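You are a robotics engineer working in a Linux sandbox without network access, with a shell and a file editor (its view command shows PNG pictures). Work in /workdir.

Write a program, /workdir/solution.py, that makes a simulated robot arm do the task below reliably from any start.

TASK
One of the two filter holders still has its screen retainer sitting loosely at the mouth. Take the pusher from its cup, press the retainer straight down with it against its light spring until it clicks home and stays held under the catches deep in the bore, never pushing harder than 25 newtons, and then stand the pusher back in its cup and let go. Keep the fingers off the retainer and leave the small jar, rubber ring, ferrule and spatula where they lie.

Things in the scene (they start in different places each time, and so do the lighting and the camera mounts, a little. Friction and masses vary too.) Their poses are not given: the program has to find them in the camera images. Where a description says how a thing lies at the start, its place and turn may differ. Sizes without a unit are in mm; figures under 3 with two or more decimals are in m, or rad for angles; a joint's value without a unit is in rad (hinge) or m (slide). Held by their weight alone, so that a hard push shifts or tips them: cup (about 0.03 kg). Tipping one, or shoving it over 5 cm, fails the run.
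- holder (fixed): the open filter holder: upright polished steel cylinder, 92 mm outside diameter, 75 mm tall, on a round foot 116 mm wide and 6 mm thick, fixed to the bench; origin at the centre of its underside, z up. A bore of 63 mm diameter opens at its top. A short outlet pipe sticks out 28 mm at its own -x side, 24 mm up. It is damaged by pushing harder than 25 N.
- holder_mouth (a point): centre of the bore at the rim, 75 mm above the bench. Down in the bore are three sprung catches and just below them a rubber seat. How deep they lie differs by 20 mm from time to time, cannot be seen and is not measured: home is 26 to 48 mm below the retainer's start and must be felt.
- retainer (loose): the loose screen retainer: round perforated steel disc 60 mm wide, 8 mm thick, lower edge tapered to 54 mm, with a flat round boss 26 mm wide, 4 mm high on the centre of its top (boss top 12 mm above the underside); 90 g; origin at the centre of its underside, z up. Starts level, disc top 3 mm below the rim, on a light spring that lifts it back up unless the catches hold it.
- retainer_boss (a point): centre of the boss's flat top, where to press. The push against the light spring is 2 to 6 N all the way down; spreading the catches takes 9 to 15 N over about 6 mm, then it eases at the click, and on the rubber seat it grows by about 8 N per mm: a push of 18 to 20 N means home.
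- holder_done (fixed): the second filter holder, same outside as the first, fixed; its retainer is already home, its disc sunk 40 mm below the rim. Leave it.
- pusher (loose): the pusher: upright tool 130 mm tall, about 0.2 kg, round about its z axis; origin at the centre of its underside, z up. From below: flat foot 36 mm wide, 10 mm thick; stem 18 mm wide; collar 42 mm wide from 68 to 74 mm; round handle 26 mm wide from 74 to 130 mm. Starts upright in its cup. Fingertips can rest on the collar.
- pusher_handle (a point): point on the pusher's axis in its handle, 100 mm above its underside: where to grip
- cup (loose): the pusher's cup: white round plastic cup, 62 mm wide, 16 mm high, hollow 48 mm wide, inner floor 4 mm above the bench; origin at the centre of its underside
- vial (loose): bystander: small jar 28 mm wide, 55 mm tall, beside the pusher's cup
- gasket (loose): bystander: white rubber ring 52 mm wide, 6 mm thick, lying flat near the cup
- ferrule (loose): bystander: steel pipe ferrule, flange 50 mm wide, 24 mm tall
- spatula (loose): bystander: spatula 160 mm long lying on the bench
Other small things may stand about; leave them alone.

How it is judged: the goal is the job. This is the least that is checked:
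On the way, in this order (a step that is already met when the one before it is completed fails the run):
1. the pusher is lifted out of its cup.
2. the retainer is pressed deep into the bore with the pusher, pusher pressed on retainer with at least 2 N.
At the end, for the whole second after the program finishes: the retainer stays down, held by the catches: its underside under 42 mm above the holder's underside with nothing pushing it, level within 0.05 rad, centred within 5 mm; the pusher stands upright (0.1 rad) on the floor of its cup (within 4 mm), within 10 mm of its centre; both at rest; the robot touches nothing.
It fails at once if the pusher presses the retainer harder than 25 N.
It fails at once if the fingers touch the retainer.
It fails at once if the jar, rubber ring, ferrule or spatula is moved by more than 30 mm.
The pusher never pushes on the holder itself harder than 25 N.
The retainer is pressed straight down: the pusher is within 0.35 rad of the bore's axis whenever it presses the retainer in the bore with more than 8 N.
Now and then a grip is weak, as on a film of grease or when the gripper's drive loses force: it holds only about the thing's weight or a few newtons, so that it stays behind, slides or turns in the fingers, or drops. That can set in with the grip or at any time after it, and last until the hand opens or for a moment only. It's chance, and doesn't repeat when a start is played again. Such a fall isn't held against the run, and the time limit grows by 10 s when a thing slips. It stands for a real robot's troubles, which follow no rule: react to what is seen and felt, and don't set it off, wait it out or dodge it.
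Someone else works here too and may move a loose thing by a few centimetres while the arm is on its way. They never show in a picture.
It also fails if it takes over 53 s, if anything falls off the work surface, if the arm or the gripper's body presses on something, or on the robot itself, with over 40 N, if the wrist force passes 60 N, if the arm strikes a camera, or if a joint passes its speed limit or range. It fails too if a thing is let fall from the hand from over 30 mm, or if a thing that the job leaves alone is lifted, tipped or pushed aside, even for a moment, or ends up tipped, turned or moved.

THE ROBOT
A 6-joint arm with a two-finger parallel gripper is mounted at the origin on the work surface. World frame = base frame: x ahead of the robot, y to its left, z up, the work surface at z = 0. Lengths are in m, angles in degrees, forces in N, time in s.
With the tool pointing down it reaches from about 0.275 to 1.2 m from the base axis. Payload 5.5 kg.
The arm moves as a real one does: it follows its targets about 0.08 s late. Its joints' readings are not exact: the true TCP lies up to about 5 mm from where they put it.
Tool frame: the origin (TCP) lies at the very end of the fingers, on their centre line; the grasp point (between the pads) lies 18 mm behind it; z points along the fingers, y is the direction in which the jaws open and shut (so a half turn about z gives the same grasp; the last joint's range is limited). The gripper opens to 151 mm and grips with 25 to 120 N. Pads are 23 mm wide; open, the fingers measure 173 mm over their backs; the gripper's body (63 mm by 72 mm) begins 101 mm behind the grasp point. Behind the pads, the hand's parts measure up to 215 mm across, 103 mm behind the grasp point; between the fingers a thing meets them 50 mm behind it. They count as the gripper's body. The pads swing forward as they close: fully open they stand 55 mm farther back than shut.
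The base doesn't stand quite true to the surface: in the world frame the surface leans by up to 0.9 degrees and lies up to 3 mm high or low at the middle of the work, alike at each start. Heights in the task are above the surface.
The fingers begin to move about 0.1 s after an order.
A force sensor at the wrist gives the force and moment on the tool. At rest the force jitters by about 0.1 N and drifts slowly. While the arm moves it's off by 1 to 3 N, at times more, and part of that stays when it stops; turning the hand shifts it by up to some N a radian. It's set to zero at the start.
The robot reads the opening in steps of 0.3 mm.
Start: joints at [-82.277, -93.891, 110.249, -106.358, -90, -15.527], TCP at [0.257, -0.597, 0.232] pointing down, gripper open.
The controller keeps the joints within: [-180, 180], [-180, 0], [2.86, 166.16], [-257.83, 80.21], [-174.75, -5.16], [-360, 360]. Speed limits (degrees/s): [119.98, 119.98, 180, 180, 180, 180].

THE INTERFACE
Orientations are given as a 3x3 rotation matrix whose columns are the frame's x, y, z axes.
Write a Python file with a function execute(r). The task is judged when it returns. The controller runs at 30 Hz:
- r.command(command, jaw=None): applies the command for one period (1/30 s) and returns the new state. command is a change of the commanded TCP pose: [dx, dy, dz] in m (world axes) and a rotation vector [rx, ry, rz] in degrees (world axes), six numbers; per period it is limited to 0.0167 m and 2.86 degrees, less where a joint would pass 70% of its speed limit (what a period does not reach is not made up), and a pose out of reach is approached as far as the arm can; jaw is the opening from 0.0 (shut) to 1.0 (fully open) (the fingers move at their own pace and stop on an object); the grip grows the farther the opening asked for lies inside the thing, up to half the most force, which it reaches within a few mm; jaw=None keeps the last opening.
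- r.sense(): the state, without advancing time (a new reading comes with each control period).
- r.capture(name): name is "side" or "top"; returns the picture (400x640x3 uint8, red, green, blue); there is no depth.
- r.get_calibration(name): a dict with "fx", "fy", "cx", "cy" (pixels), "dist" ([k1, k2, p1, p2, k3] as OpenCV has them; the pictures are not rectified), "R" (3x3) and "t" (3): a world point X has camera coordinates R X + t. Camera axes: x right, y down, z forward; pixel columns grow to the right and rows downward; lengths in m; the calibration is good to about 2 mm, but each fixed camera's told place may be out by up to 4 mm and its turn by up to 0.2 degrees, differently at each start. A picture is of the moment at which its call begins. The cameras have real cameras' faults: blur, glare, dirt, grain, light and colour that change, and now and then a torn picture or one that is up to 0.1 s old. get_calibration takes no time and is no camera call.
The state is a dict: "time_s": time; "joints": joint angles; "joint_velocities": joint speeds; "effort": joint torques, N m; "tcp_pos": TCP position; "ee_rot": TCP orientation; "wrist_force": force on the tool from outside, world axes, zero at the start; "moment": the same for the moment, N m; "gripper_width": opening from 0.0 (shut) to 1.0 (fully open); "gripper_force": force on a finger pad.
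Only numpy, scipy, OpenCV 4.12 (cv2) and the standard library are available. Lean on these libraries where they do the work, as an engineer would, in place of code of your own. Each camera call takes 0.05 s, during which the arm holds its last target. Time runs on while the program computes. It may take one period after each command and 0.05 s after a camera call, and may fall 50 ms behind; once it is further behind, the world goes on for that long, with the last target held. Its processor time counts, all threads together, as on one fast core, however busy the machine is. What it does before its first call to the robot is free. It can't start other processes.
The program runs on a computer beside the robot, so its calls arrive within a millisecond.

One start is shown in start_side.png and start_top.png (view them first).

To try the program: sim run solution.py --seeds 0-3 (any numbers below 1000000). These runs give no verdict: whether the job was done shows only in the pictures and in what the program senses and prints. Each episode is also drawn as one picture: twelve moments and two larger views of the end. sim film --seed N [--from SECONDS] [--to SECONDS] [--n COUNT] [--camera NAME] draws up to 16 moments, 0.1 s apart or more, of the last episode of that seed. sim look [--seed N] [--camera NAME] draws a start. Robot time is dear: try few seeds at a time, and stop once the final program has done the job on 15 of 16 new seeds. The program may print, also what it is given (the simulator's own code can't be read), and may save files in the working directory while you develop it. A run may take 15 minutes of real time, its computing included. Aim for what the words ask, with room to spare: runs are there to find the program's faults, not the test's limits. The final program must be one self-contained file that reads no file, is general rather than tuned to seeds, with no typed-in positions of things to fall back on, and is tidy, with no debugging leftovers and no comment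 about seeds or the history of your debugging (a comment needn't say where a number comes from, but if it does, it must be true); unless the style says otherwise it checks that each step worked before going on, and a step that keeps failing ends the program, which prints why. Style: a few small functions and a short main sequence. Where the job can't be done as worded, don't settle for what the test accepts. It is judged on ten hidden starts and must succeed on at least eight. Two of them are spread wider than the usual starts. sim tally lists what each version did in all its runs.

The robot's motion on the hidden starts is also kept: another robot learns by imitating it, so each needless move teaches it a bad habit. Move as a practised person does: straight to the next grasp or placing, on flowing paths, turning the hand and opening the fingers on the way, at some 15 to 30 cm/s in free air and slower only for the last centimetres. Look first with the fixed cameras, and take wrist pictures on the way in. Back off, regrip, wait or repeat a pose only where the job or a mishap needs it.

View /workdir/start_side.png

View /workdir/start_top.png

```bash
cd /workdir; ls -la; sim --help; sim run --help; sim look --help; nproc; python3 -c "import cv2,scipy;print(cv2.__version__,scipy.__version__)"
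```

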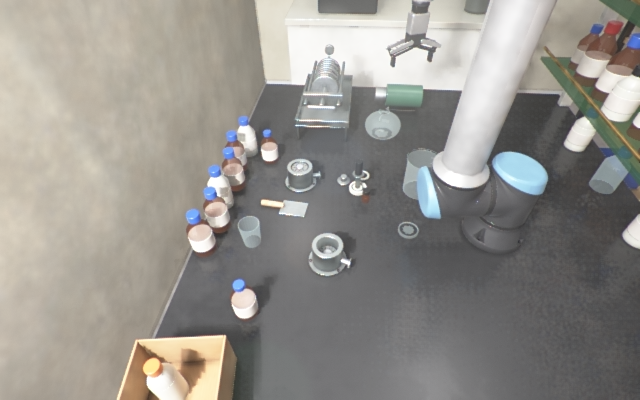

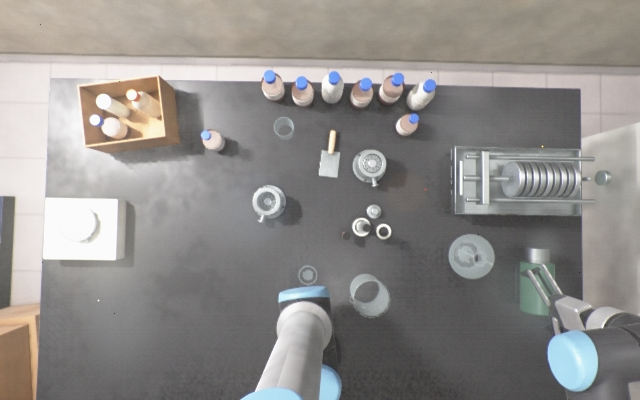

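```text
total 604
drwxr-xr-x  3 agent agent   4096 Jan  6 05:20 .
drwxr-xr-x 23 root  root    4096 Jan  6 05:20 ..
drwxr-xr-x  2 agent agent   4096 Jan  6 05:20 pics
-rw-r--r--  1 agent agent 290479 Jan  1  1970 start_side.png
-rw-r--r--  1 agent agent 313668 Jan  1  1970 start_top.png
usage: sim [-h] {run,look,film,tally} ...

positional arguments:
  {run,look,film,tally}

options:
  -h, --help            show this help message and exit
usage: sim run [-h] [--seeds SEEDS] [--film] program

positional arguments:
  program

options:
  -h, --help     show this help message and exit
  --seeds SEEDS
  --film
usage: sim look [-h] [--seed SEED] [--camera CAMERA]

options:
  -h, --help       show this help message and exit
  --seed SEED
  --camera CAMERA
4
4.12.0 1.16.1
```

```bash
cd /workdir; mkdir -p d; sim look --seed 1; ls pics; cat > grab.py <<'E'
import numpy as np, pickle, time
def execute(r):
    d={'cal':{n:r.get_calibration(n) for n in('side','top')},'s':r.sense()}
    d['im']={n:[r.capture(n) for _ in range(4)] for n in('side','top')}
    print(d['cal'],d['s'])
    pickle.dump(d,open('d/g_%d.pkl'%time.time_ns(),'wb'))
E
time sim run grab.py --seeds 0-1; ls d pics; sim tally
```

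```text
picture: /workdir/pics/look_1.png
look_1.png
seed 0: ran (1.7 s)
  peaks (forces smoothed over 0.04 s; joint_speed as a share of its limit): {'wrist_N': 0.04, 'joint_speed': 0.0}
  printed:
    {'side': {'fx': 362.40000000000003, 'fy': 361.93333333333334, 'cx': 322.30833333333334, 'cy': 199.475, 'dist': array([-5.412e-02,  6.110e-02, -9.800e-04, -9.000e-05, -2.060e-02]), 'R': array([[-0.99313606, -0.11688902,  0.00421077],
           [-0.08457355,  0.6927714 , -0.71618092],
           [ 0.08079659, -0.71162121, -0.69790197]]), 't': array([0.5477021 , 0.11321208, 1.15475326])}, 'top': {'fx': 361.6333333333333, 'fy': 361.21666666666664, 'cx': 319.85, 'cy': 198.54166666666666, 'dist': array([-0.05389,  0.05909, -0.00084,  0.00067, -0.01916]), 'R': array([[-0.00596738, -0.99997294,  0.00430236],
           [-0.99726999,  0.00563448, -0.0736262 ],
           [ 0.07359996, -0.00472997, -0.99727663]]), 't': array([-0.00386819,  0.55558277,  1.18696864])}} {'time_s': 0.0, 'joints': array([ -82.27680398,  -93.89061863,  110.24865693, -106.35812767,
            -90.00013915,  -15.52732656]), 'joint_velocities': array([ 0.0495512 , -0.03028749, -0.07965761, -0.06137663, -0.06049957,
           -0.00757185]), 'effort': array([-2.69453117e-01, -4.07953275e+01, -4.72053077e+01, -4.53603181e+00,
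           -1.88647345e-02,  1.48391523e-03]), 'tcp_pos': array([ 0.25658661, -0.59722913,  0.23200971]), 'ee_rot': array([[ 3.94752236e-01, -9.18787610e-01, -2.19706354e-06],
           [-9.18787610e-01, -3.94752236e-01, -1.87199695e-06],
           [ 8.52671861e-07,  2.75760974e-06, -1.00000000e+00]]), 'wrist_force': array([0., 0., 0.]), 'moment': array([-3.32794513e-05, -4.68252512e-04,  2.83250814e-04]), 'gripper_force': 0.0, 'gripper_width': 0.9995888594164458}
seed 1: ran (1.7 s)
  peaks (forces smoothed over 0.04 s; joint_speed as a share of its limit): {'wrist_N': 0.04, 'joint_speed': 0.0}
  printed:
    {'side': {'fx': 362.40000000000003, 'fy': 361.93333333333334, 'cx': 322.30833333333334, 'cy': 199.475, 'dist': array([-5.412e-02,  6.110e-02, -9.800e-04, -9.000e-05, -2.060e-02]), 'R': array([[-0.99616946, -0.08354625, -0.02581545],
           [-0.04054302,  0.7028582 , -0.71017365],
           [ 0.07747695, -0.70640666, -0.70355309]]), 't': array([0.54969754, 0.07927098, 1.1773588 ])}, 'top': {'fx': 361.6333333333333, 'fy': 361.21666666666664, 'cx': 319.85, 'cy': 198.54166666666666, 'dist': array([-0.05389,  0.05909, -0.00084,  0.00067, -0.01916]), 'R': array([[-2.02222230e-02, -9.99795051e-01,  9.57864979e-04],
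           [-9.96312454e-01,  2.00718628e-02, -8.34183040e-02],
           [ 8.33819814e-02, -2.64123635e-03, -9.96514159e-01]]), 't': array([0.01641214, 0.55362461, 1.20516933])}} {'time_s': 0.0, 'joints': array([ -82.27672184,  -93.89054336,  110.24854239, -106.35820943,
            -90.00011595,  -15.52710931]), 'joint_velocities': array([-0.01987213,  0.01865112, -0.06485081, -0.02377266,  0.13268389,
            0.08002445]), 'effort': array([-2.68617214e-01, -4.08003822e+01, -4.72033998e+01, -4.53545936e+00,
           -1.46051583e-02,  3.53164925e-03]), 'tcp_pos': array([ 0.25658786, -0.59723048,  0.23201039]), 'ee_rot': array([[ 3.94750070e-01, -9.18788541e-01, -1.51191038e-06],
           [-9.18788541e-01, -3.94750070e-01, -3.91074476e-06],
           [ 2.99632074e-06,  2.93289269e-06, -1.00000000e+00]]), 'wrist_force': array([0., 0., 0.]), 'moment': array([0.00542731, 0.003618  , 0.00204507]), 'gripper_force': 0.0, 'gripper_width': 0.9995888594164458}
2 run
d:
g_1799212894960788331.pkl
g_1799212895680213038.pkl

pics:
look_1.png
version 1, grab.py: 2 runs, on seeds 0-1; peak wrist force 0 N, highest fall 0 mm, largest shift of a thing to be left alone 0 mm
The program as it stands hasn't run.

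real	0m4.546s
user	0m0.020s
sys	0m0.004s
```

```bash
cd /workdir; sim run grab.py --seeds 2-23 >/dev/null; ls d | wc -l; cat > util.py <<'E'
import numpy as np, cv2, pickle, glob
def load(): return [pickle.load(open(f,'rb')) for f in sorted(glob.glob('d/g_*.pkl'))]
def proj(c,P):
    return cv2.projectPoints(np.asarray(P,float).reshape(-1,3),cv2.Rodrigues(c['R'])[0],c['t'],np.array([[c['fx'],0,c['cx']],[0,c['fy'],c['cy']],[0,0,1]]),c['dist'])[0].reshape(-1,2)
E
python3 -c "
from util import *
D=load()
for k in range(2):
  rows=[]
  for d in D[k*12:k*12+12]:
    rows.append(cv2.resize(d['im']['top'][0][70:330,170:490],None,fx=1.5,fy=1.5,interpolation=cv2.INTER_CUBIC))
  cv2.imwrite('pics/t%d.png'%k,np.vstack([np.hstack(rows[i:i+4]) for i in (0,4,8)])[...,::-1])
  rows=[]
  for d in D[k*12:k*12+12]:
    rows.append(cv2.resize(d['im']['side'][0][70:330,170:490],None,fx=1.5,fy=1.5,interpolation=cv2.INTER_CUBIC))
  cv2.imwrite('pics/s%d.png'%k,np.vstack([np.hstack(rows[i:i+4]) for i in (0,4,8)])[...,::-1])
for n in('top','side'): c=D[0]['cal'][n];print(-c['R'].T@c['t'])
"
```

View /workdir/pics/t0.png

View /workdir/pics/s0.png

```text
24
[0.45142558 0.00847964 1.247135  ]
[0.45958762 0.82190301 0.89882128]
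```

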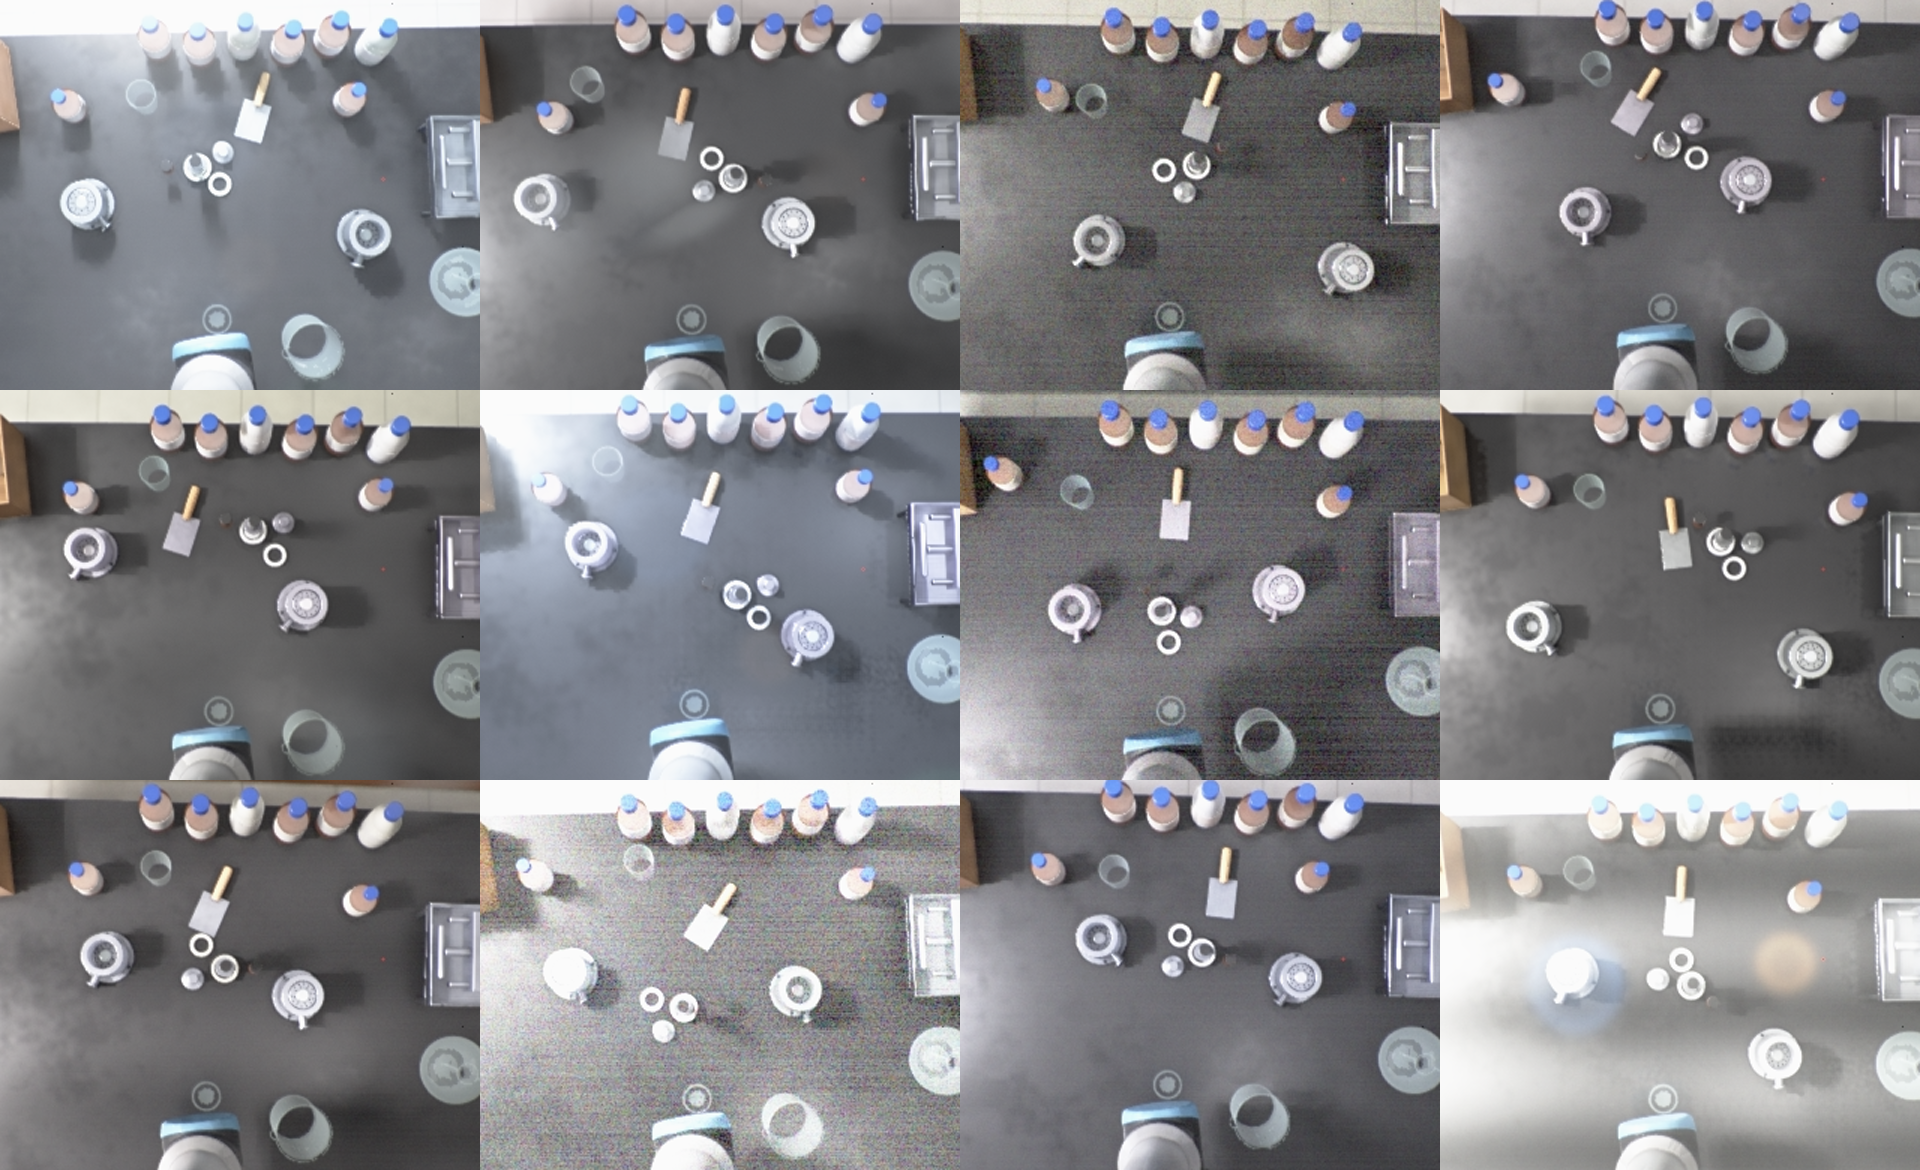

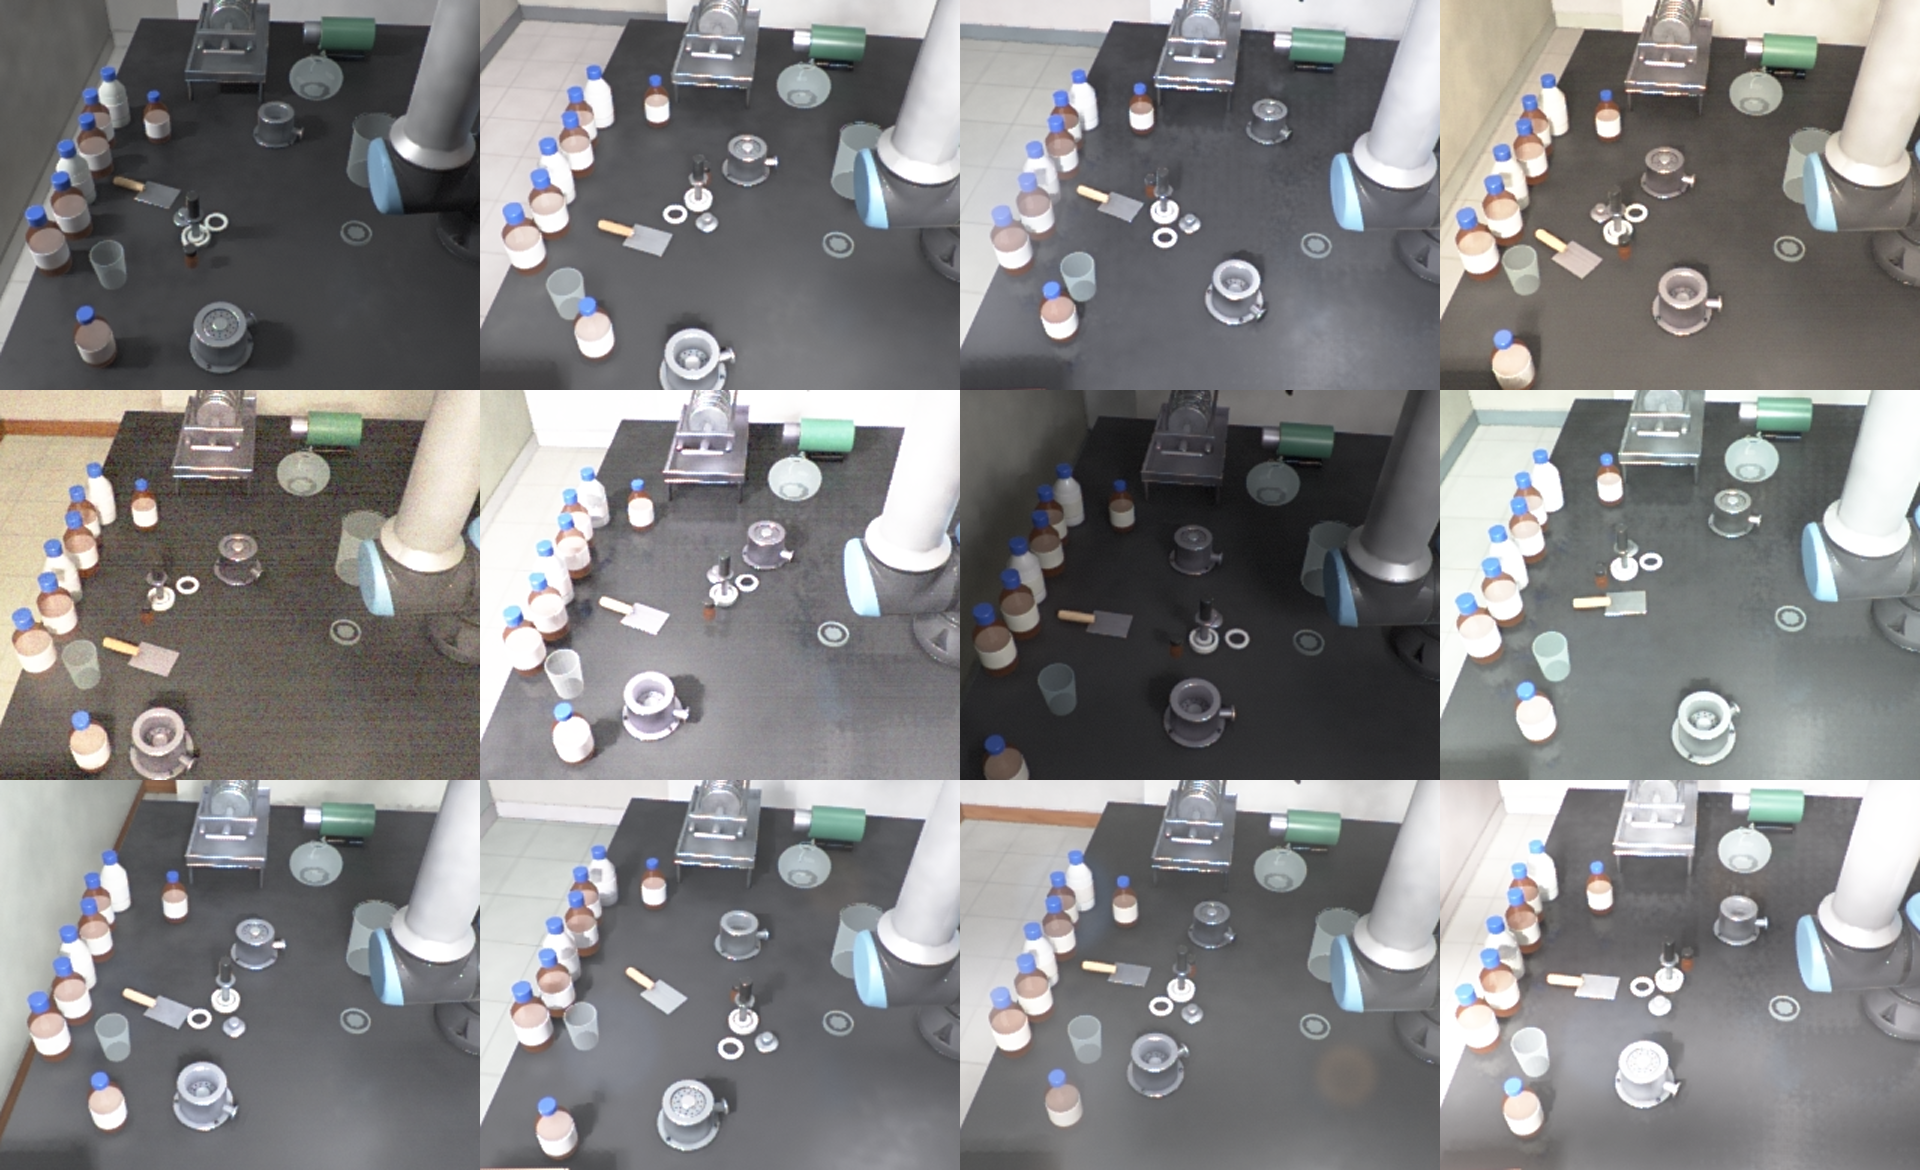

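```bash
cd /workdir; python3 -c "
from util import *
D=load()
def m(d,n): return np.mean(d['im'][n],0).astype(np.uint8)
a=[cv2.resize(m(D[i],'top')[140:250,270:400],None,fx=7,fy=7,interpolation=cv2.INTER_CUBIC) for i in (1,8)]
b=[cv2.resize(m(D[i],'side')[150:260,280:410],None,fx=7,fy=7,interpolation=cv2.INTER_CUBIC) for i in (1,8)]
cv2.imwrite('pics/z.png',np.vstack([np.hstack(a),np.hstack(b)])[...,::-1])
"
```

View /workdir/pics/z.png

View /workdir/pics/t1.png

View /workdir/pics/s1.png

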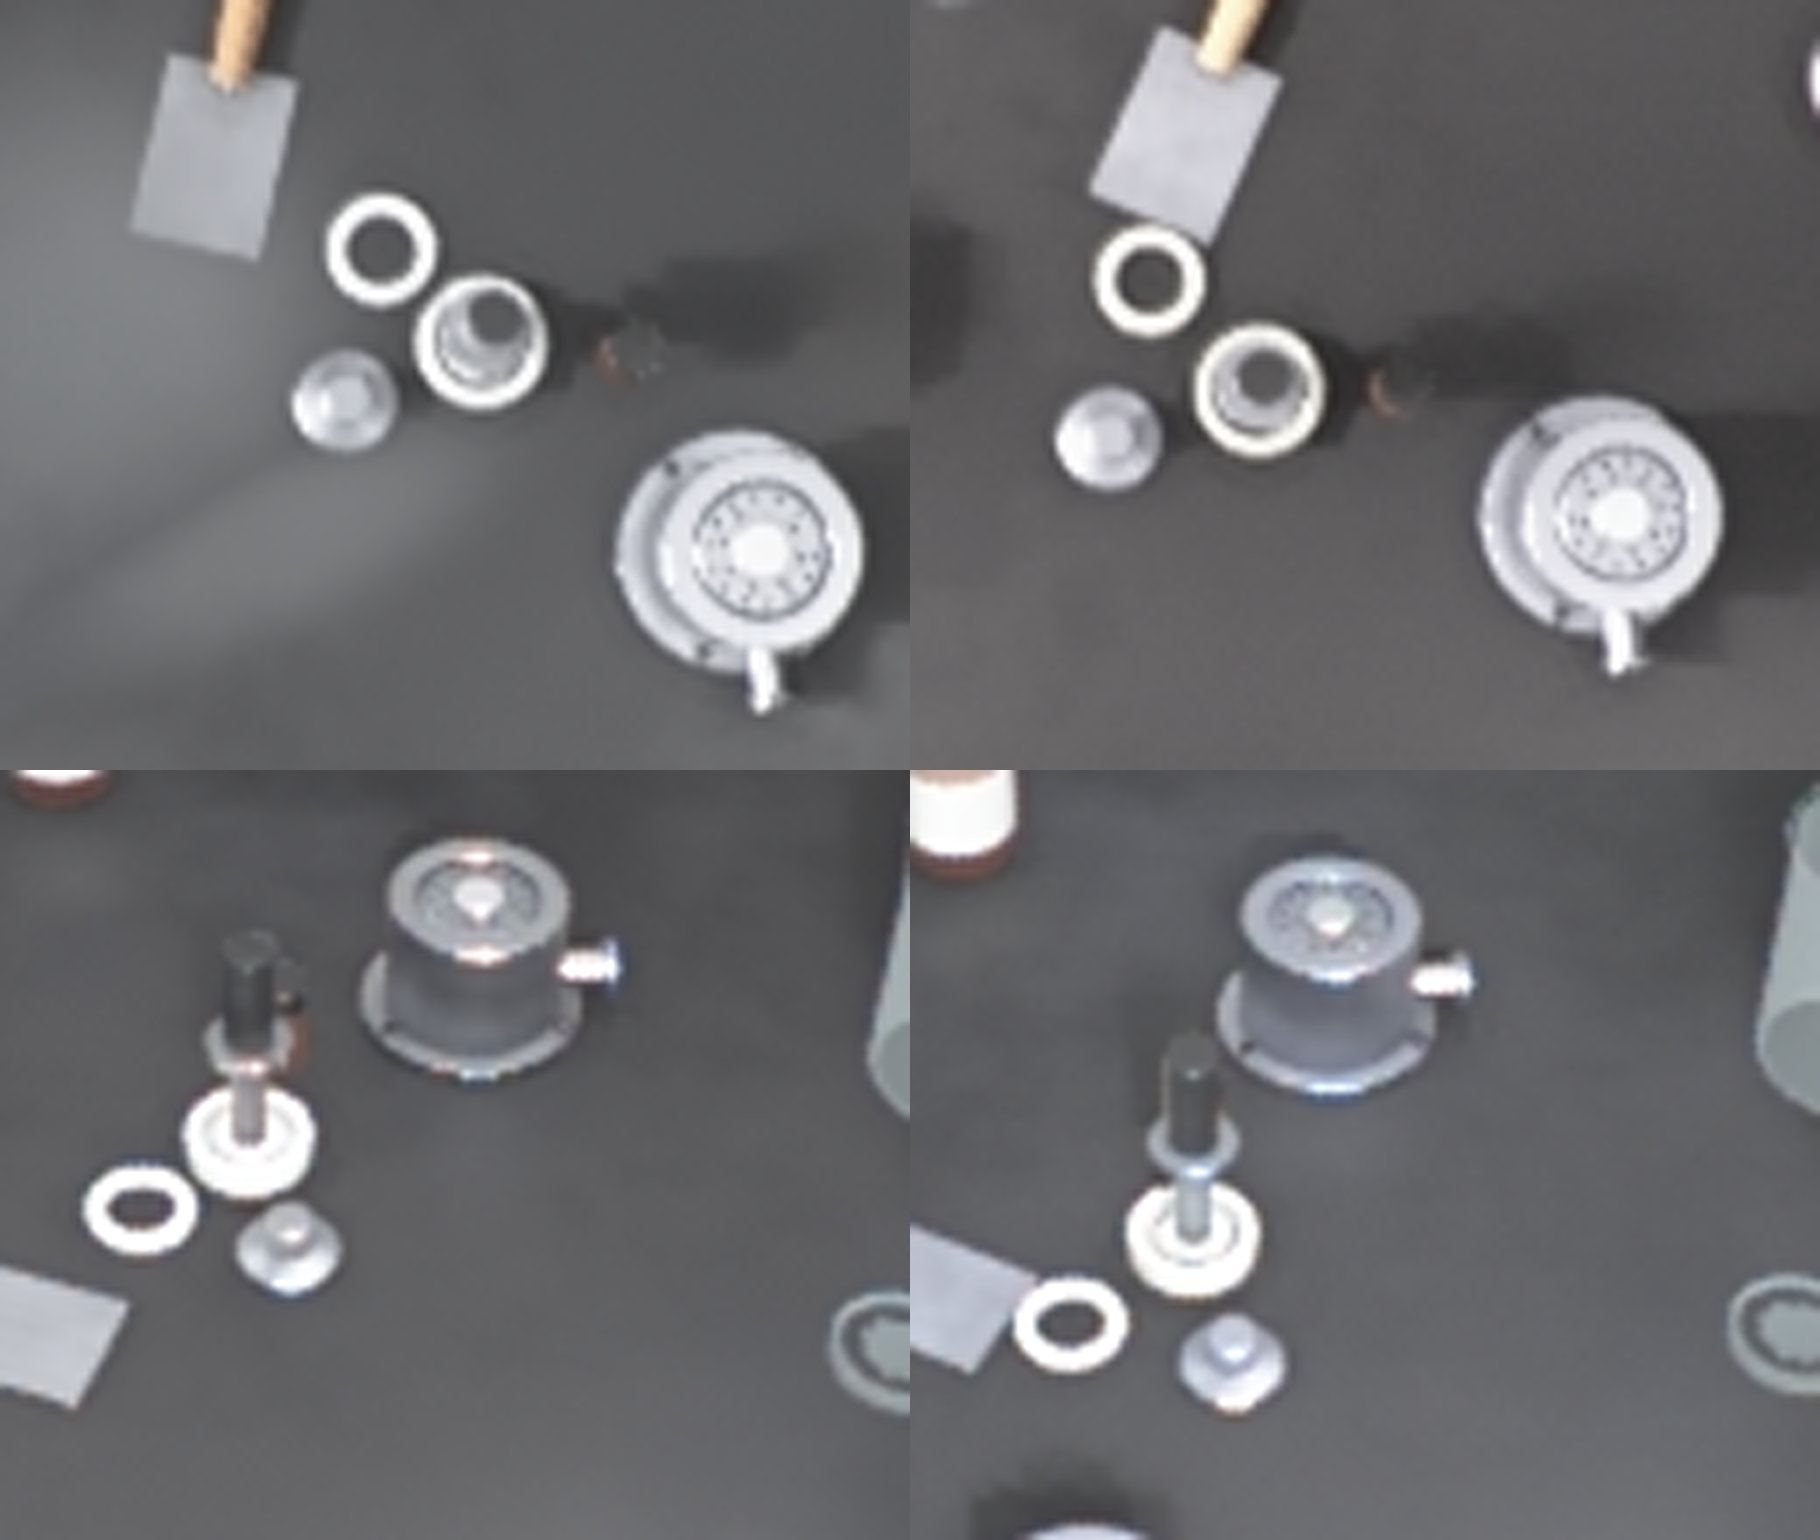

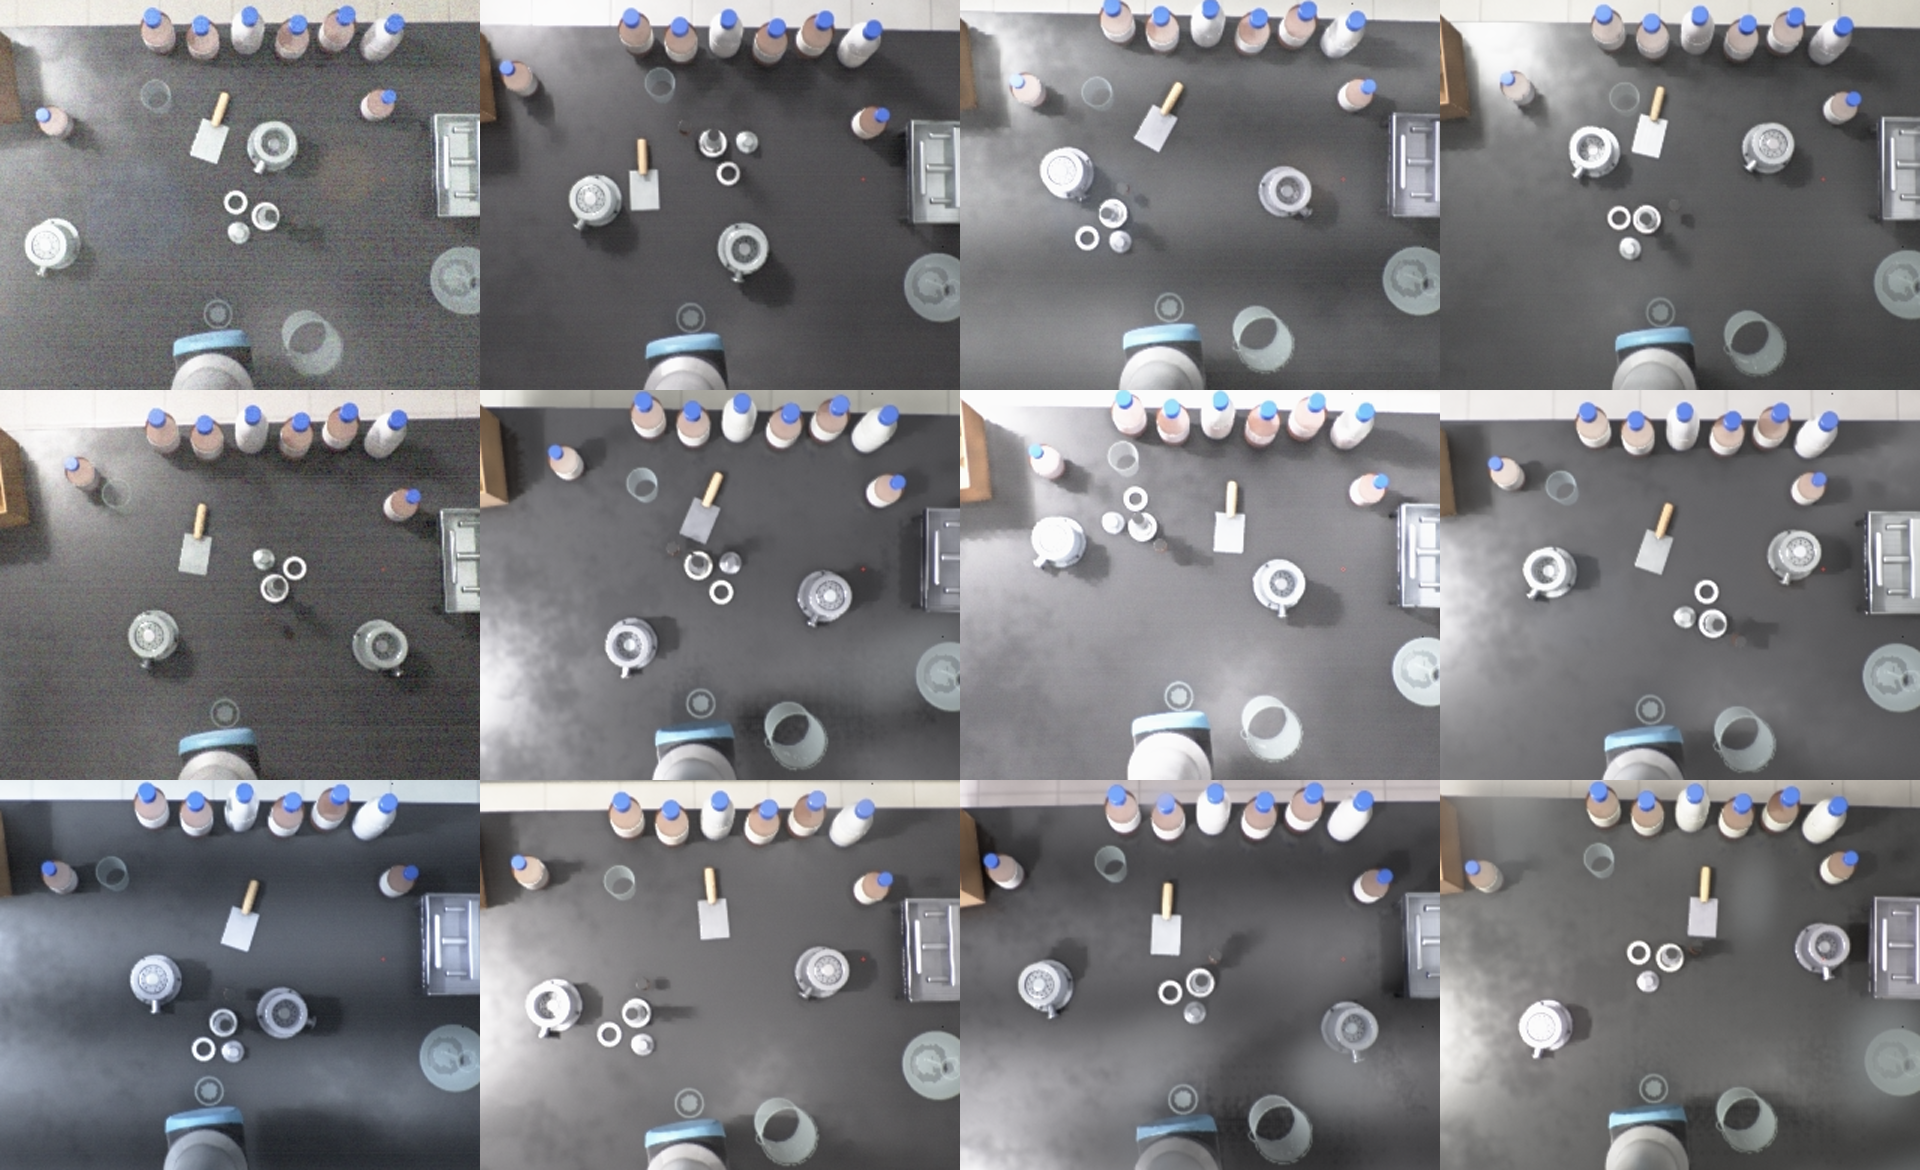

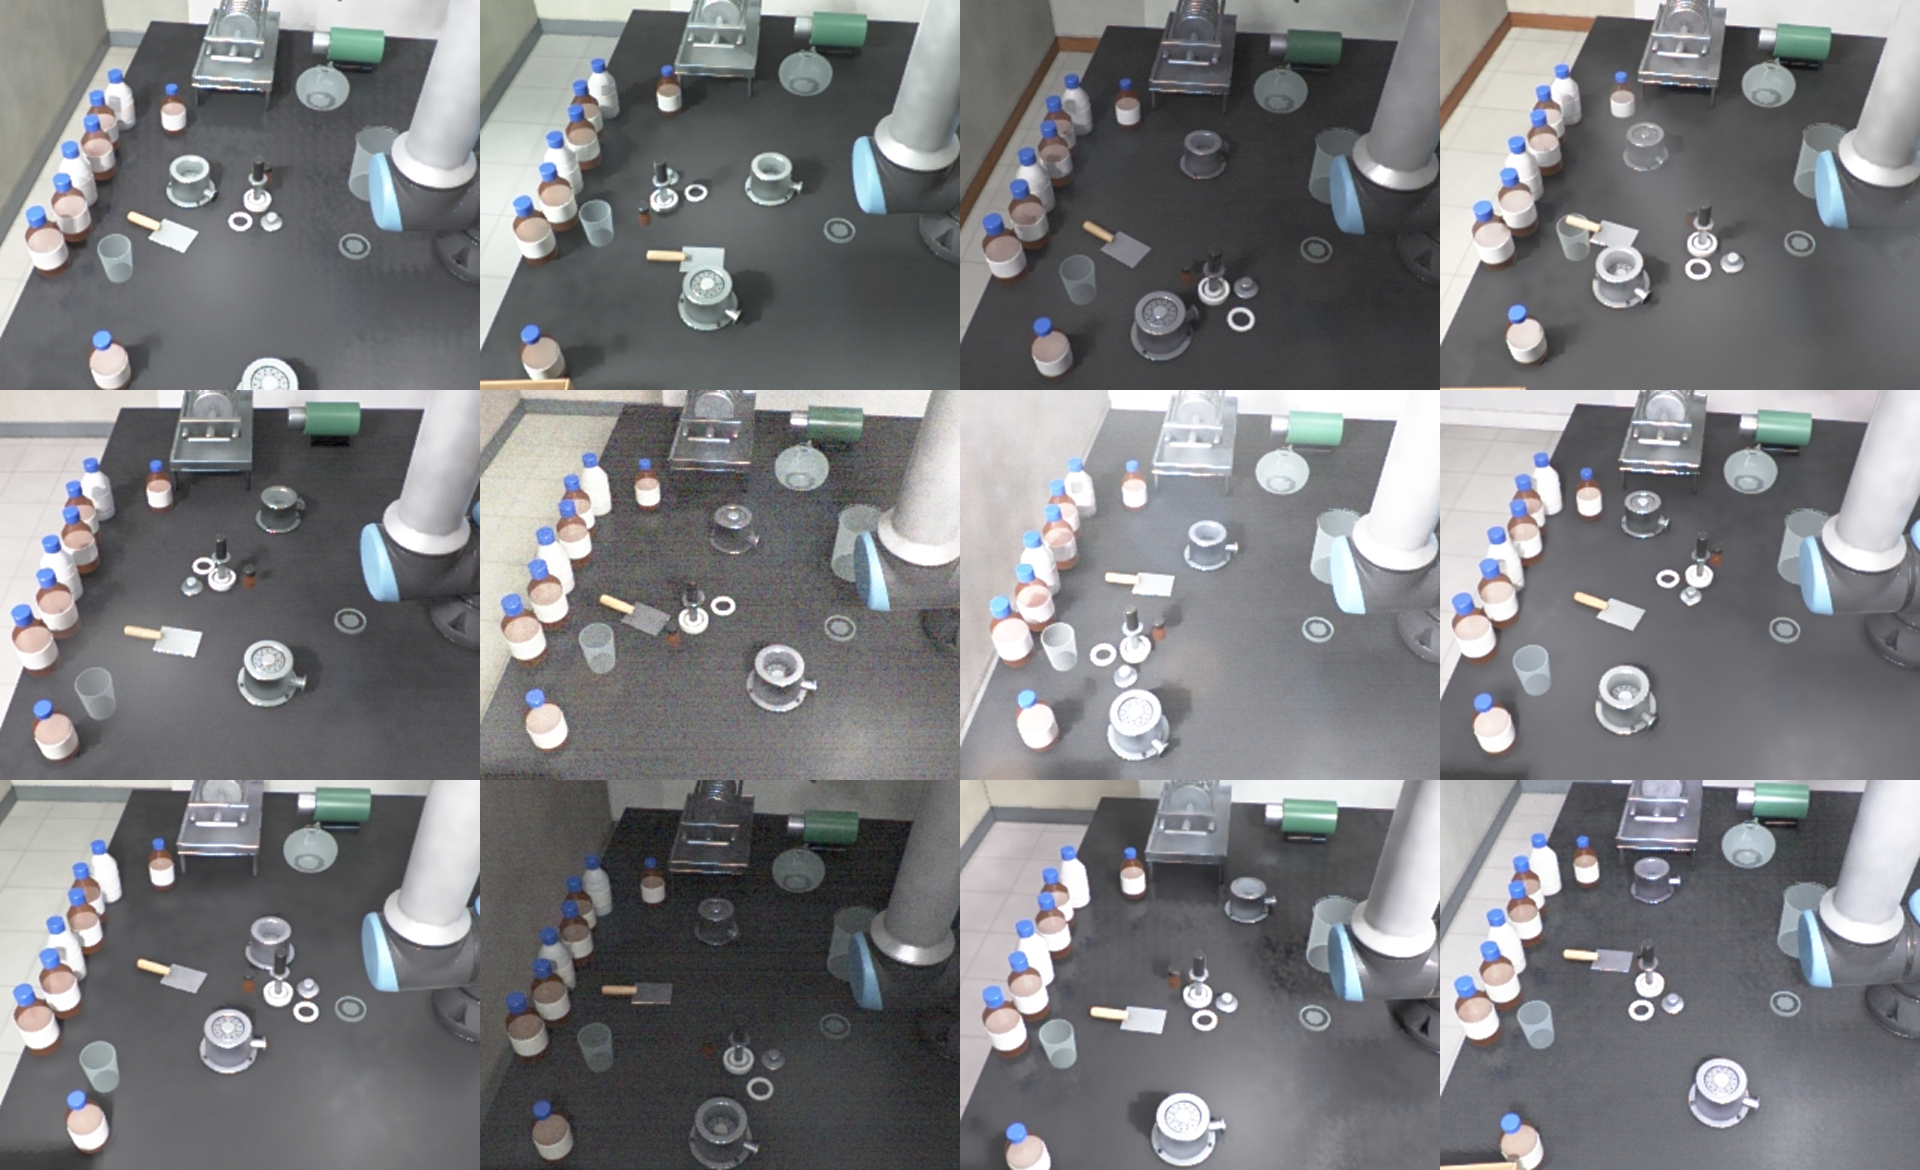

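```bash
cd /workdir; cat > vis.py <<'E'
import cv2
import numpy as np

UP = np.array([0.0, 0.0, 1.0])
# Bodies are stacks of cylinders, bottom first: (radius, bottom, top) in mm, then the shades of wall and top.
BENCH_SHADE = 0.25
CUP = [(31, 0, 16, 0.95, 1.0)]
PUSHER = [(18, 0, 10, 0.85, 0.95), (9, 10, 68, 0.5, 0.5), (21, 68, 74, 0.45, 0.6), (13, 74, 130, 0.1, 0.15)]
PUSHER_IN_CUP = CUP + [(r, a + 4, b + 4, w, t) for r, a, b, w, t in PUSHER[1:]]
HOLDER = [(58, 0, 6, 0.4, 0.65), (46, 6, 75, 0.35, 0.75), (31.5, 75, 75, 0.55, 0.55)]
BOSS = [(13, 72, 76, 0.8, 0.8)]
WORK_CENTRE, WORK_HALF = np.array([0.53, 0.0, 0.0]), (0.24, 0.48)
CIRCLE = np.linspace(0, 2 * np.pi, 32, endpoint=False)


def edges(grey, floor=None):
    """Gradient field whose length saturates at 1, so that faint and glaring edges count alike."""
    grey = cv2.GaussianBlur(grey, (0, 0), 0.7)
    g = np.dstack([cv2.Sobel(grey, cv2.CV_32F, 1, 0), cv2.Sobel(grey, cv2.CV_32F, 0, 1)])
    size = cv2.magnitude(g[..., 0], g[..., 1])
    floor = floor or max(4 * float(np.median(size[::4, ::4])), 0.3 * float(grey.mean()))
    return g / np.sqrt(size ** 2 + floor ** 2)[..., None]


class View:
    def __init__(self, cal, pictures):
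        self.R, self.t, self.dist = cal["R"], cal["t"], cal["dist"]
        self.focal, self.centre = np.array([cal["fx"], cal["fy"]]), np.array([cal["cx"], cal["cy"]])
        self.eye = -self.R.T @ self.t
        self.grey = np.mean([cv2.cvtColor(p, cv2.COLOR_RGB2GRAY) for p in pictures], 0, dtype=np.float32)
        self.edges = edges(self.grey)

    def project(self, points):
        p = points @ self.R.T + self.t
        p = p[..., :2] / p[..., 2:]
        r2 = (p ** 2).sum(-1, keepdims=True)
        k1, k2, p1, p2, k3 = self.dist
        tangential = 2 * p * (p @ [p2, p1])[..., None] + r2 * [p2, p1]
        return (p * (1 + r2 * (k1 + r2 * (k2 + r2 * k3))) + tangential) * self.focal + self.centre

    def template(self, body, origin, axis):
        """The edges the body would show, and the pixel at their upper left corner."""
        u = np.cross(axis, [0.6, 0.64, 0.48]); u /= np.linalg.norm(u)
        ring = np.outer(np.cos(CIRCLE), u) + np.outer(np.sin(CIRCLE), np.cross(axis, u))
        rims = self.project(np.array([[origin + (r * ring + z * axis) / 1000 for z in (a, b)] for r, a, b, *_ in body]))
        corner = np.floor(rims.min((0, 1, 2))).astype(int) - 4
        size = np.ceil(rims.max((0, 1, 2))).astype(int) + 5 - corner
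        canvas = np.full((4 * size[1], 4 * size[0]), BENCH_SHADE, np.float32)
        rims = np.rint((rims - corner) * 4 + 1.5).astype(np.int32)
        from_above = int((self.eye - origin) @ axis > 0)
        for rim, (*_, wall, top) in list(zip(rims, body))[::1 if from_above else -1]:
            cv2.fillConvexPoly(canvas, cv2.convexHull(rim.reshape(-1, 2)), wall)
            cv2.fillConvexPoly(canvas, rim[from_above], top)
        return edges(cv2.resize(canvas, tuple(size), interpolation=cv2.INTER_AREA), 0.6), corner

    def match(self, body, origin, shifts, axis=UP):
        """How well the picture agrees with the body at origin + each of a grid of shifts (1 is perfect)."""
        template, corner = self.template(body, origin, axis)
        middle = origin + axis * (body[0][1] + body[-1][2]) / 2000
        corners = (corner + self.project(middle + shifts) - self.project(middle)).astype(np.float32)
        low = np.floor(corners.min((0, 1))).astype(int) - 2
        size = np.ceil(corners.max((0, 1))).astype(int) + 3 - low + template.shape[1::-1]
        window = cv2.warpAffine(self.edges, np.float32([[1, 0, -low[0]], [0, 1, -low[1]]]), tuple(size), flags=cv2.INTER_NEAREST)
        score = cv2.matchTemplate(window, template, cv2.TM_CCORR) / (template ** 2).sum()
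        return cv2.remap(score, (corners - low).astype(np.float32), None, cv2.INTER_LANCZOS4)


def grid(half, step, u=(1, 0, 0), v=(0, 1, 0)):
    ticks = np.arange(-half, half + step / 2, step)
    return ticks[:, None, None] * np.array(u) + ticks[None, :, None] * np.array(v)


def best_fit(views, body, origin, shifts, axis=UP):
    score = np.mean([v.match(body, origin, shifts, axis) for v in views], 0)
    i = np.unravel_index(score.argmax(), score.shape)
    return origin + shifts[i], float(score[i])


def search(views, body):
    """Candidates over the whole work area, best first."""
    tiles = [WORK_CENTRE + [x, y, 0] for x in np.arange(-WORK_HALF[0] + 0.06, WORK_HALF[0], 0.12) for y in np.arange(-WORK_HALF[1] + 0.06, WORK_HALF[1], 0.12)]
    return sorted((best_fit(views, body, t, grid(0.063, 0.003)) for t in tiles), key=lambda f: -f[1])
E
cat > t1.py <<'E'
from util import *; from vis import *; import time
cv2.setNumThreads(1)
np.set_printoptions(precision=1,suppress=True)
for i,d in enumerate(load()):
    t=time.process_time()
    V=[View(d['cal'][n],d['im'][n][:2]) for n in('top','side')]
    out=[]
    for body,k in((PUSHER_IN_CUP,1),(HOLDER,2)):
        c=[]
        for p,s in search(V,body):
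            if all(np.linalg.norm(p-q)>.04 for q,_ in c): c.append((p,s))
        out.append(' '.join('%.2f'%s for _,s in c[:k+1]))
        for p,s in c[:k]:
            f=[best_fit([v],body,p,grid(.012,.0005)) for v in V]
            o='%s d%s %.2f %.2f'%(f[0][0][:2]*1e3,(f[1][0]-f[0][0])[:2]*1e3,f[0][1],f[1][1])
            if k==2: o+=' boss %.2f %.2f'%tuple(best_fit([v],BOSS,q[0],grid(.002,.001))[1] for v,q in zip(V,f))
            out.append(o)
    print(i,' | '.join(out),'%.2f'%(time.process_time()-t))
E
OMP_NUM_THREADS=1 python3 t1.py
```

```text
0 0.61 0.42 | [616.   68.5] d[  3. -11.] 0.87 0.67 | 0.95 0.86 0.23 | [ 455.  -304.5] d[ 2.  -5.5] 1.12 0.94 boss 0.81 -0.42 | [537.  319.5] d[ 3.  -5.5] 0.96 1.00 boss 0.64 0.74 0.19
1 0.89 0.57 | [588.  -68.5] d[-3.5 -0.5] 0.95 0.97 | 0.95 0.88 0.20 | [ 488.5 -192.5] d[-5.   2.5] 1.10 0.98 boss 0.88 0.93 | [544.5 356. ] d[-6.  0.] 0.98 1.14 boss 0.32 0.49 0.17
2 0.81 0.54 | [622.5 -31.5] d[4. 3.] 0.90 0.88 | 1.01 0.82 0.31 | [448.5 188.5] d[1.  5.5] 1.04 1.14 boss 0.82 -0.03 | [ 392.5 -374. ] d[4.  8.5] 1.04 1.01 boss 0.69 0.54 0.17
3 0.65 0.44 | [648.5  19. ] d[-0.5 -1. ] 0.85 0.59 | 1.03 0.96 0.22 | [487.5 203.5] d[-1.   3.5] 1.05 1.09 boss 0.81 -0.20 | [ 566. -162.] d[ 0.  -1.5] 1.04 0.95 boss 0.93 0.82 0.18
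4 0.83 0.54 | [684.  -49.5] d[4.5 3.5] 0.92 0.88 | 0.98 0.88 0.22 | [630.  323.5] d[1. 4.] 1.04 1.08 boss 0.37 0.49 | [ 513.  -163.5] d[4.5 4. ] 1.03 0.95 boss 1.04 0.82 0.18
5 0.78 0.50 | [517.  -74.5] d[ 2.  -1.5] 0.91 0.75 | 0.88 0.82 0.20 | [ 424.  -231.5] d[2. 0.] 0.94 0.95 boss 0.94 0.80 | [632.5 253. ] d[ 0.5 -1. ] 0.88 1.03 boss 0.52 -0.49 0.18
6 0.86 0.44 | [494.5  43. ] d[2.5 2. ] 0.99 0.84 | 0.93 0.90 0.28 | [ 544.  -219.5] d[1.  1.5] 1.00 0.99 boss 0.67 0.74 | [496. 240.] d[2.5 5. ] 1.04 1.11 boss 0.67 -0.39 0.17
7 0.77 0.52 | [ 650. -104.] d[ 3.  -0.5] 0.83 0.80 | 0.98 0.96 0.24 | [ 400.5 -294.5] d[3.  1.5] 1.05 1.02 boss 0.90 0.79 | [446.  308.5] d[2.5 4.5] 1.02 1.14 boss 0.61 0.36 0.18
8 0.89 0.44 | [560.5 -11.5] d[-1.  -5.5] 1.03 0.95 | 0.97 0.91 0.21 | [ 505.  -179.5] d[-2.  -5.5] 1.10 1.01 boss 0.92 0.75 | [582.  254.5] d[-3.  -2.5] 1.03 1.09 boss 0.70 0.08 0.17
9 0.84 0.60 | [484.5  49. ] d[-2.   6.5] 0.89 0.99 | 0.83 0.66 0.20 | [ 517.  -204.5] d[-2.5  9. ] 1.06 1.02 boss 0.87 -0.11 | [569.  305.5] d[-4.5  5.5] 0.58 1.01 boss 0.00 0.73 0.17
10 0.84 0.56 | [577.  -47.5] d[-0.5  3.5] 0.87 0.92 | 0.94 0.84 0.33 | [603.  185.5] d[-1.5  7. ] 1.04 1.06 boss 0.87 -0.36 | [ 525. -263.] d[0. 7.] 1.06 0.91 boss 0.99 0.80 0.17
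11 0.72 0.44 | [524. -43.] d[ 9. -2.] 0.89 0.94 | 0.76 0.60 0.19 | [ 368.5 -232.5] d[8. 2.] 0.92 0.99 boss 0.70 -0.08 | [556.  228.5] d[7.5 0. ] 0.57 0.94 boss 0.04 0.52 0.17
12 0.80 0.49 | [497.5 -85. ] d[-3.5 -6. ] 0.93 0.97 | 0.98 0.86 0.29 | [ 658.5 -104.5] d[-4. -2.] 1.10 1.16 boss 0.80 -0.57 | [437.5 397.5] d[-5.  -0.5] 0.90 1.06 boss 0.36 0.64 0.17
13 0.86 0.48 | [670.5 -22. ] d[ 2.5 -2.5] 0.90 0.86 | 1.14 0.85 0.22 | [431.5 -91. ] d[ 1.5 -1.5] 1.26 1.11 boss 1.08 -0.43 | [538.5 243.5] d[-0.5  0.5] 0.98 0.92 boss 0.87 0.98 0.17
14 0.82 0.47 | [480.5 156.5] d[ 5. -3.] 0.96 0.99 | 0.93 0.74 0.26 | [ 539.5 -229. ] d[ 4.  -4.5] 1.15 1.01 boss 0.81 -0.39 | [571.5 264.5] d[ 3.5 -3.5] 0.85 0.98 boss 0.13 0.79 0.17
15 0.86 0.52 | [482.5  58.5] d[-2.  0.] 0.98 0.82 | 1.03 0.94 0.25 | [636.5 184. ] d[-2.5  1.5] 1.09 1.10 boss 0.77 -0.48 | [ 651.5 -215. ] d[-2.  -0.5] 1.03 0.97 boss 0.74 0.47 0.18
16 0.66 0.45 | [550.5 -98. ] d[ 7.5 -5.5] 0.96 0.82 | 0.91 0.88 0.23 | [450.5 179.5] d[ 4.5 -0.5] 0.95 1.05 boss 0.91 0.68 | [ 417.5 -329.5] d[ 7. -2.] 1.11 0.97 boss 0.68 -0.27 0.17
17 0.75 0.48 | [578.  39.] d[ 7.  -8.5] 1.03 0.99 | 0.89 0.68 0.22 | [400.  188.5] d[ 4.  -6.5] 1.05 1.08 boss 0.78 -0.39 | [ 514.5 -245.5] d[  6.  -10.5] 0.99 0.88 boss 1.01 0.84 0.17
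18 0.80 0.56 | [661. 118.] d[-1.5  2. ] 0.90 0.85 | 0.98 0.77 0.21 | [ 534.5 -197.5] d[0. 6.] 1.12 1.07 boss 0.98 -0.24 | [621. 309.] d[-1.  4.] 0.63 0.98 boss 0.02 0.34 0.18
19 0.91 0.44 | [ 470.5 -114. ] d[ 1.5 -8. ] 0.99 1.01 | 0.90 0.81 0.22 | [587.5 255. ] d[ 3.  -3.5] 1.03 1.13 boss 0.59 -0.11 | [ 628.5 -300.5] d[ 3. -9.] 0.98 1.03 boss 1.01 0.89 0.17
20 1.00 0.47 | [428.5 -12. ] d[ 3. -1.] 1.00 1.09 | 1.03 0.90 0.28 | [ 448.5 -147. ] d[4.5 1. ] 1.23 1.01 boss 0.94 -0.45 | [524.  142.5] d[4.  0.5] 1.01 1.07 boss 0.86 0.73 0.17
21 0.73 0.48 | [479.  141.5] d[-5.5 -2.5] 0.92 0.94 | 0.88 0.84 0.24 | [500.5 324.5] d[-7. -2.] 1.01 1.03 boss 0.57 0.22 | [ 564. -277.] d[-6.5  0. ] 1.07 0.88 boss 0.91 0.61 0.17
22 0.96 0.53 | [527.5 -18. ] d[ 0.  -1.5] 1.03 0.93 | 0.94 0.88 0.25 | [526.  326.5] d[-1.   0.5] 0.92 1.05 boss 0.86 0.35 | [ 424.5 -345. ] d[0.5 0.5] 1.05 0.84 boss 0.82 0.17 0.18
23 0.97 0.48 | [572. -10.] d[0.5 0. ] 0.96 1.01 | 0.99 0.85 0.23 | [ 602.5 -359.5] d[1. 2.] 1.14 0.94 boss 0.87 -0.06 | [412.5 270. ] d[-3.5  0.5] 0.88 1.07 boss 0.18 0.78 0.18
```

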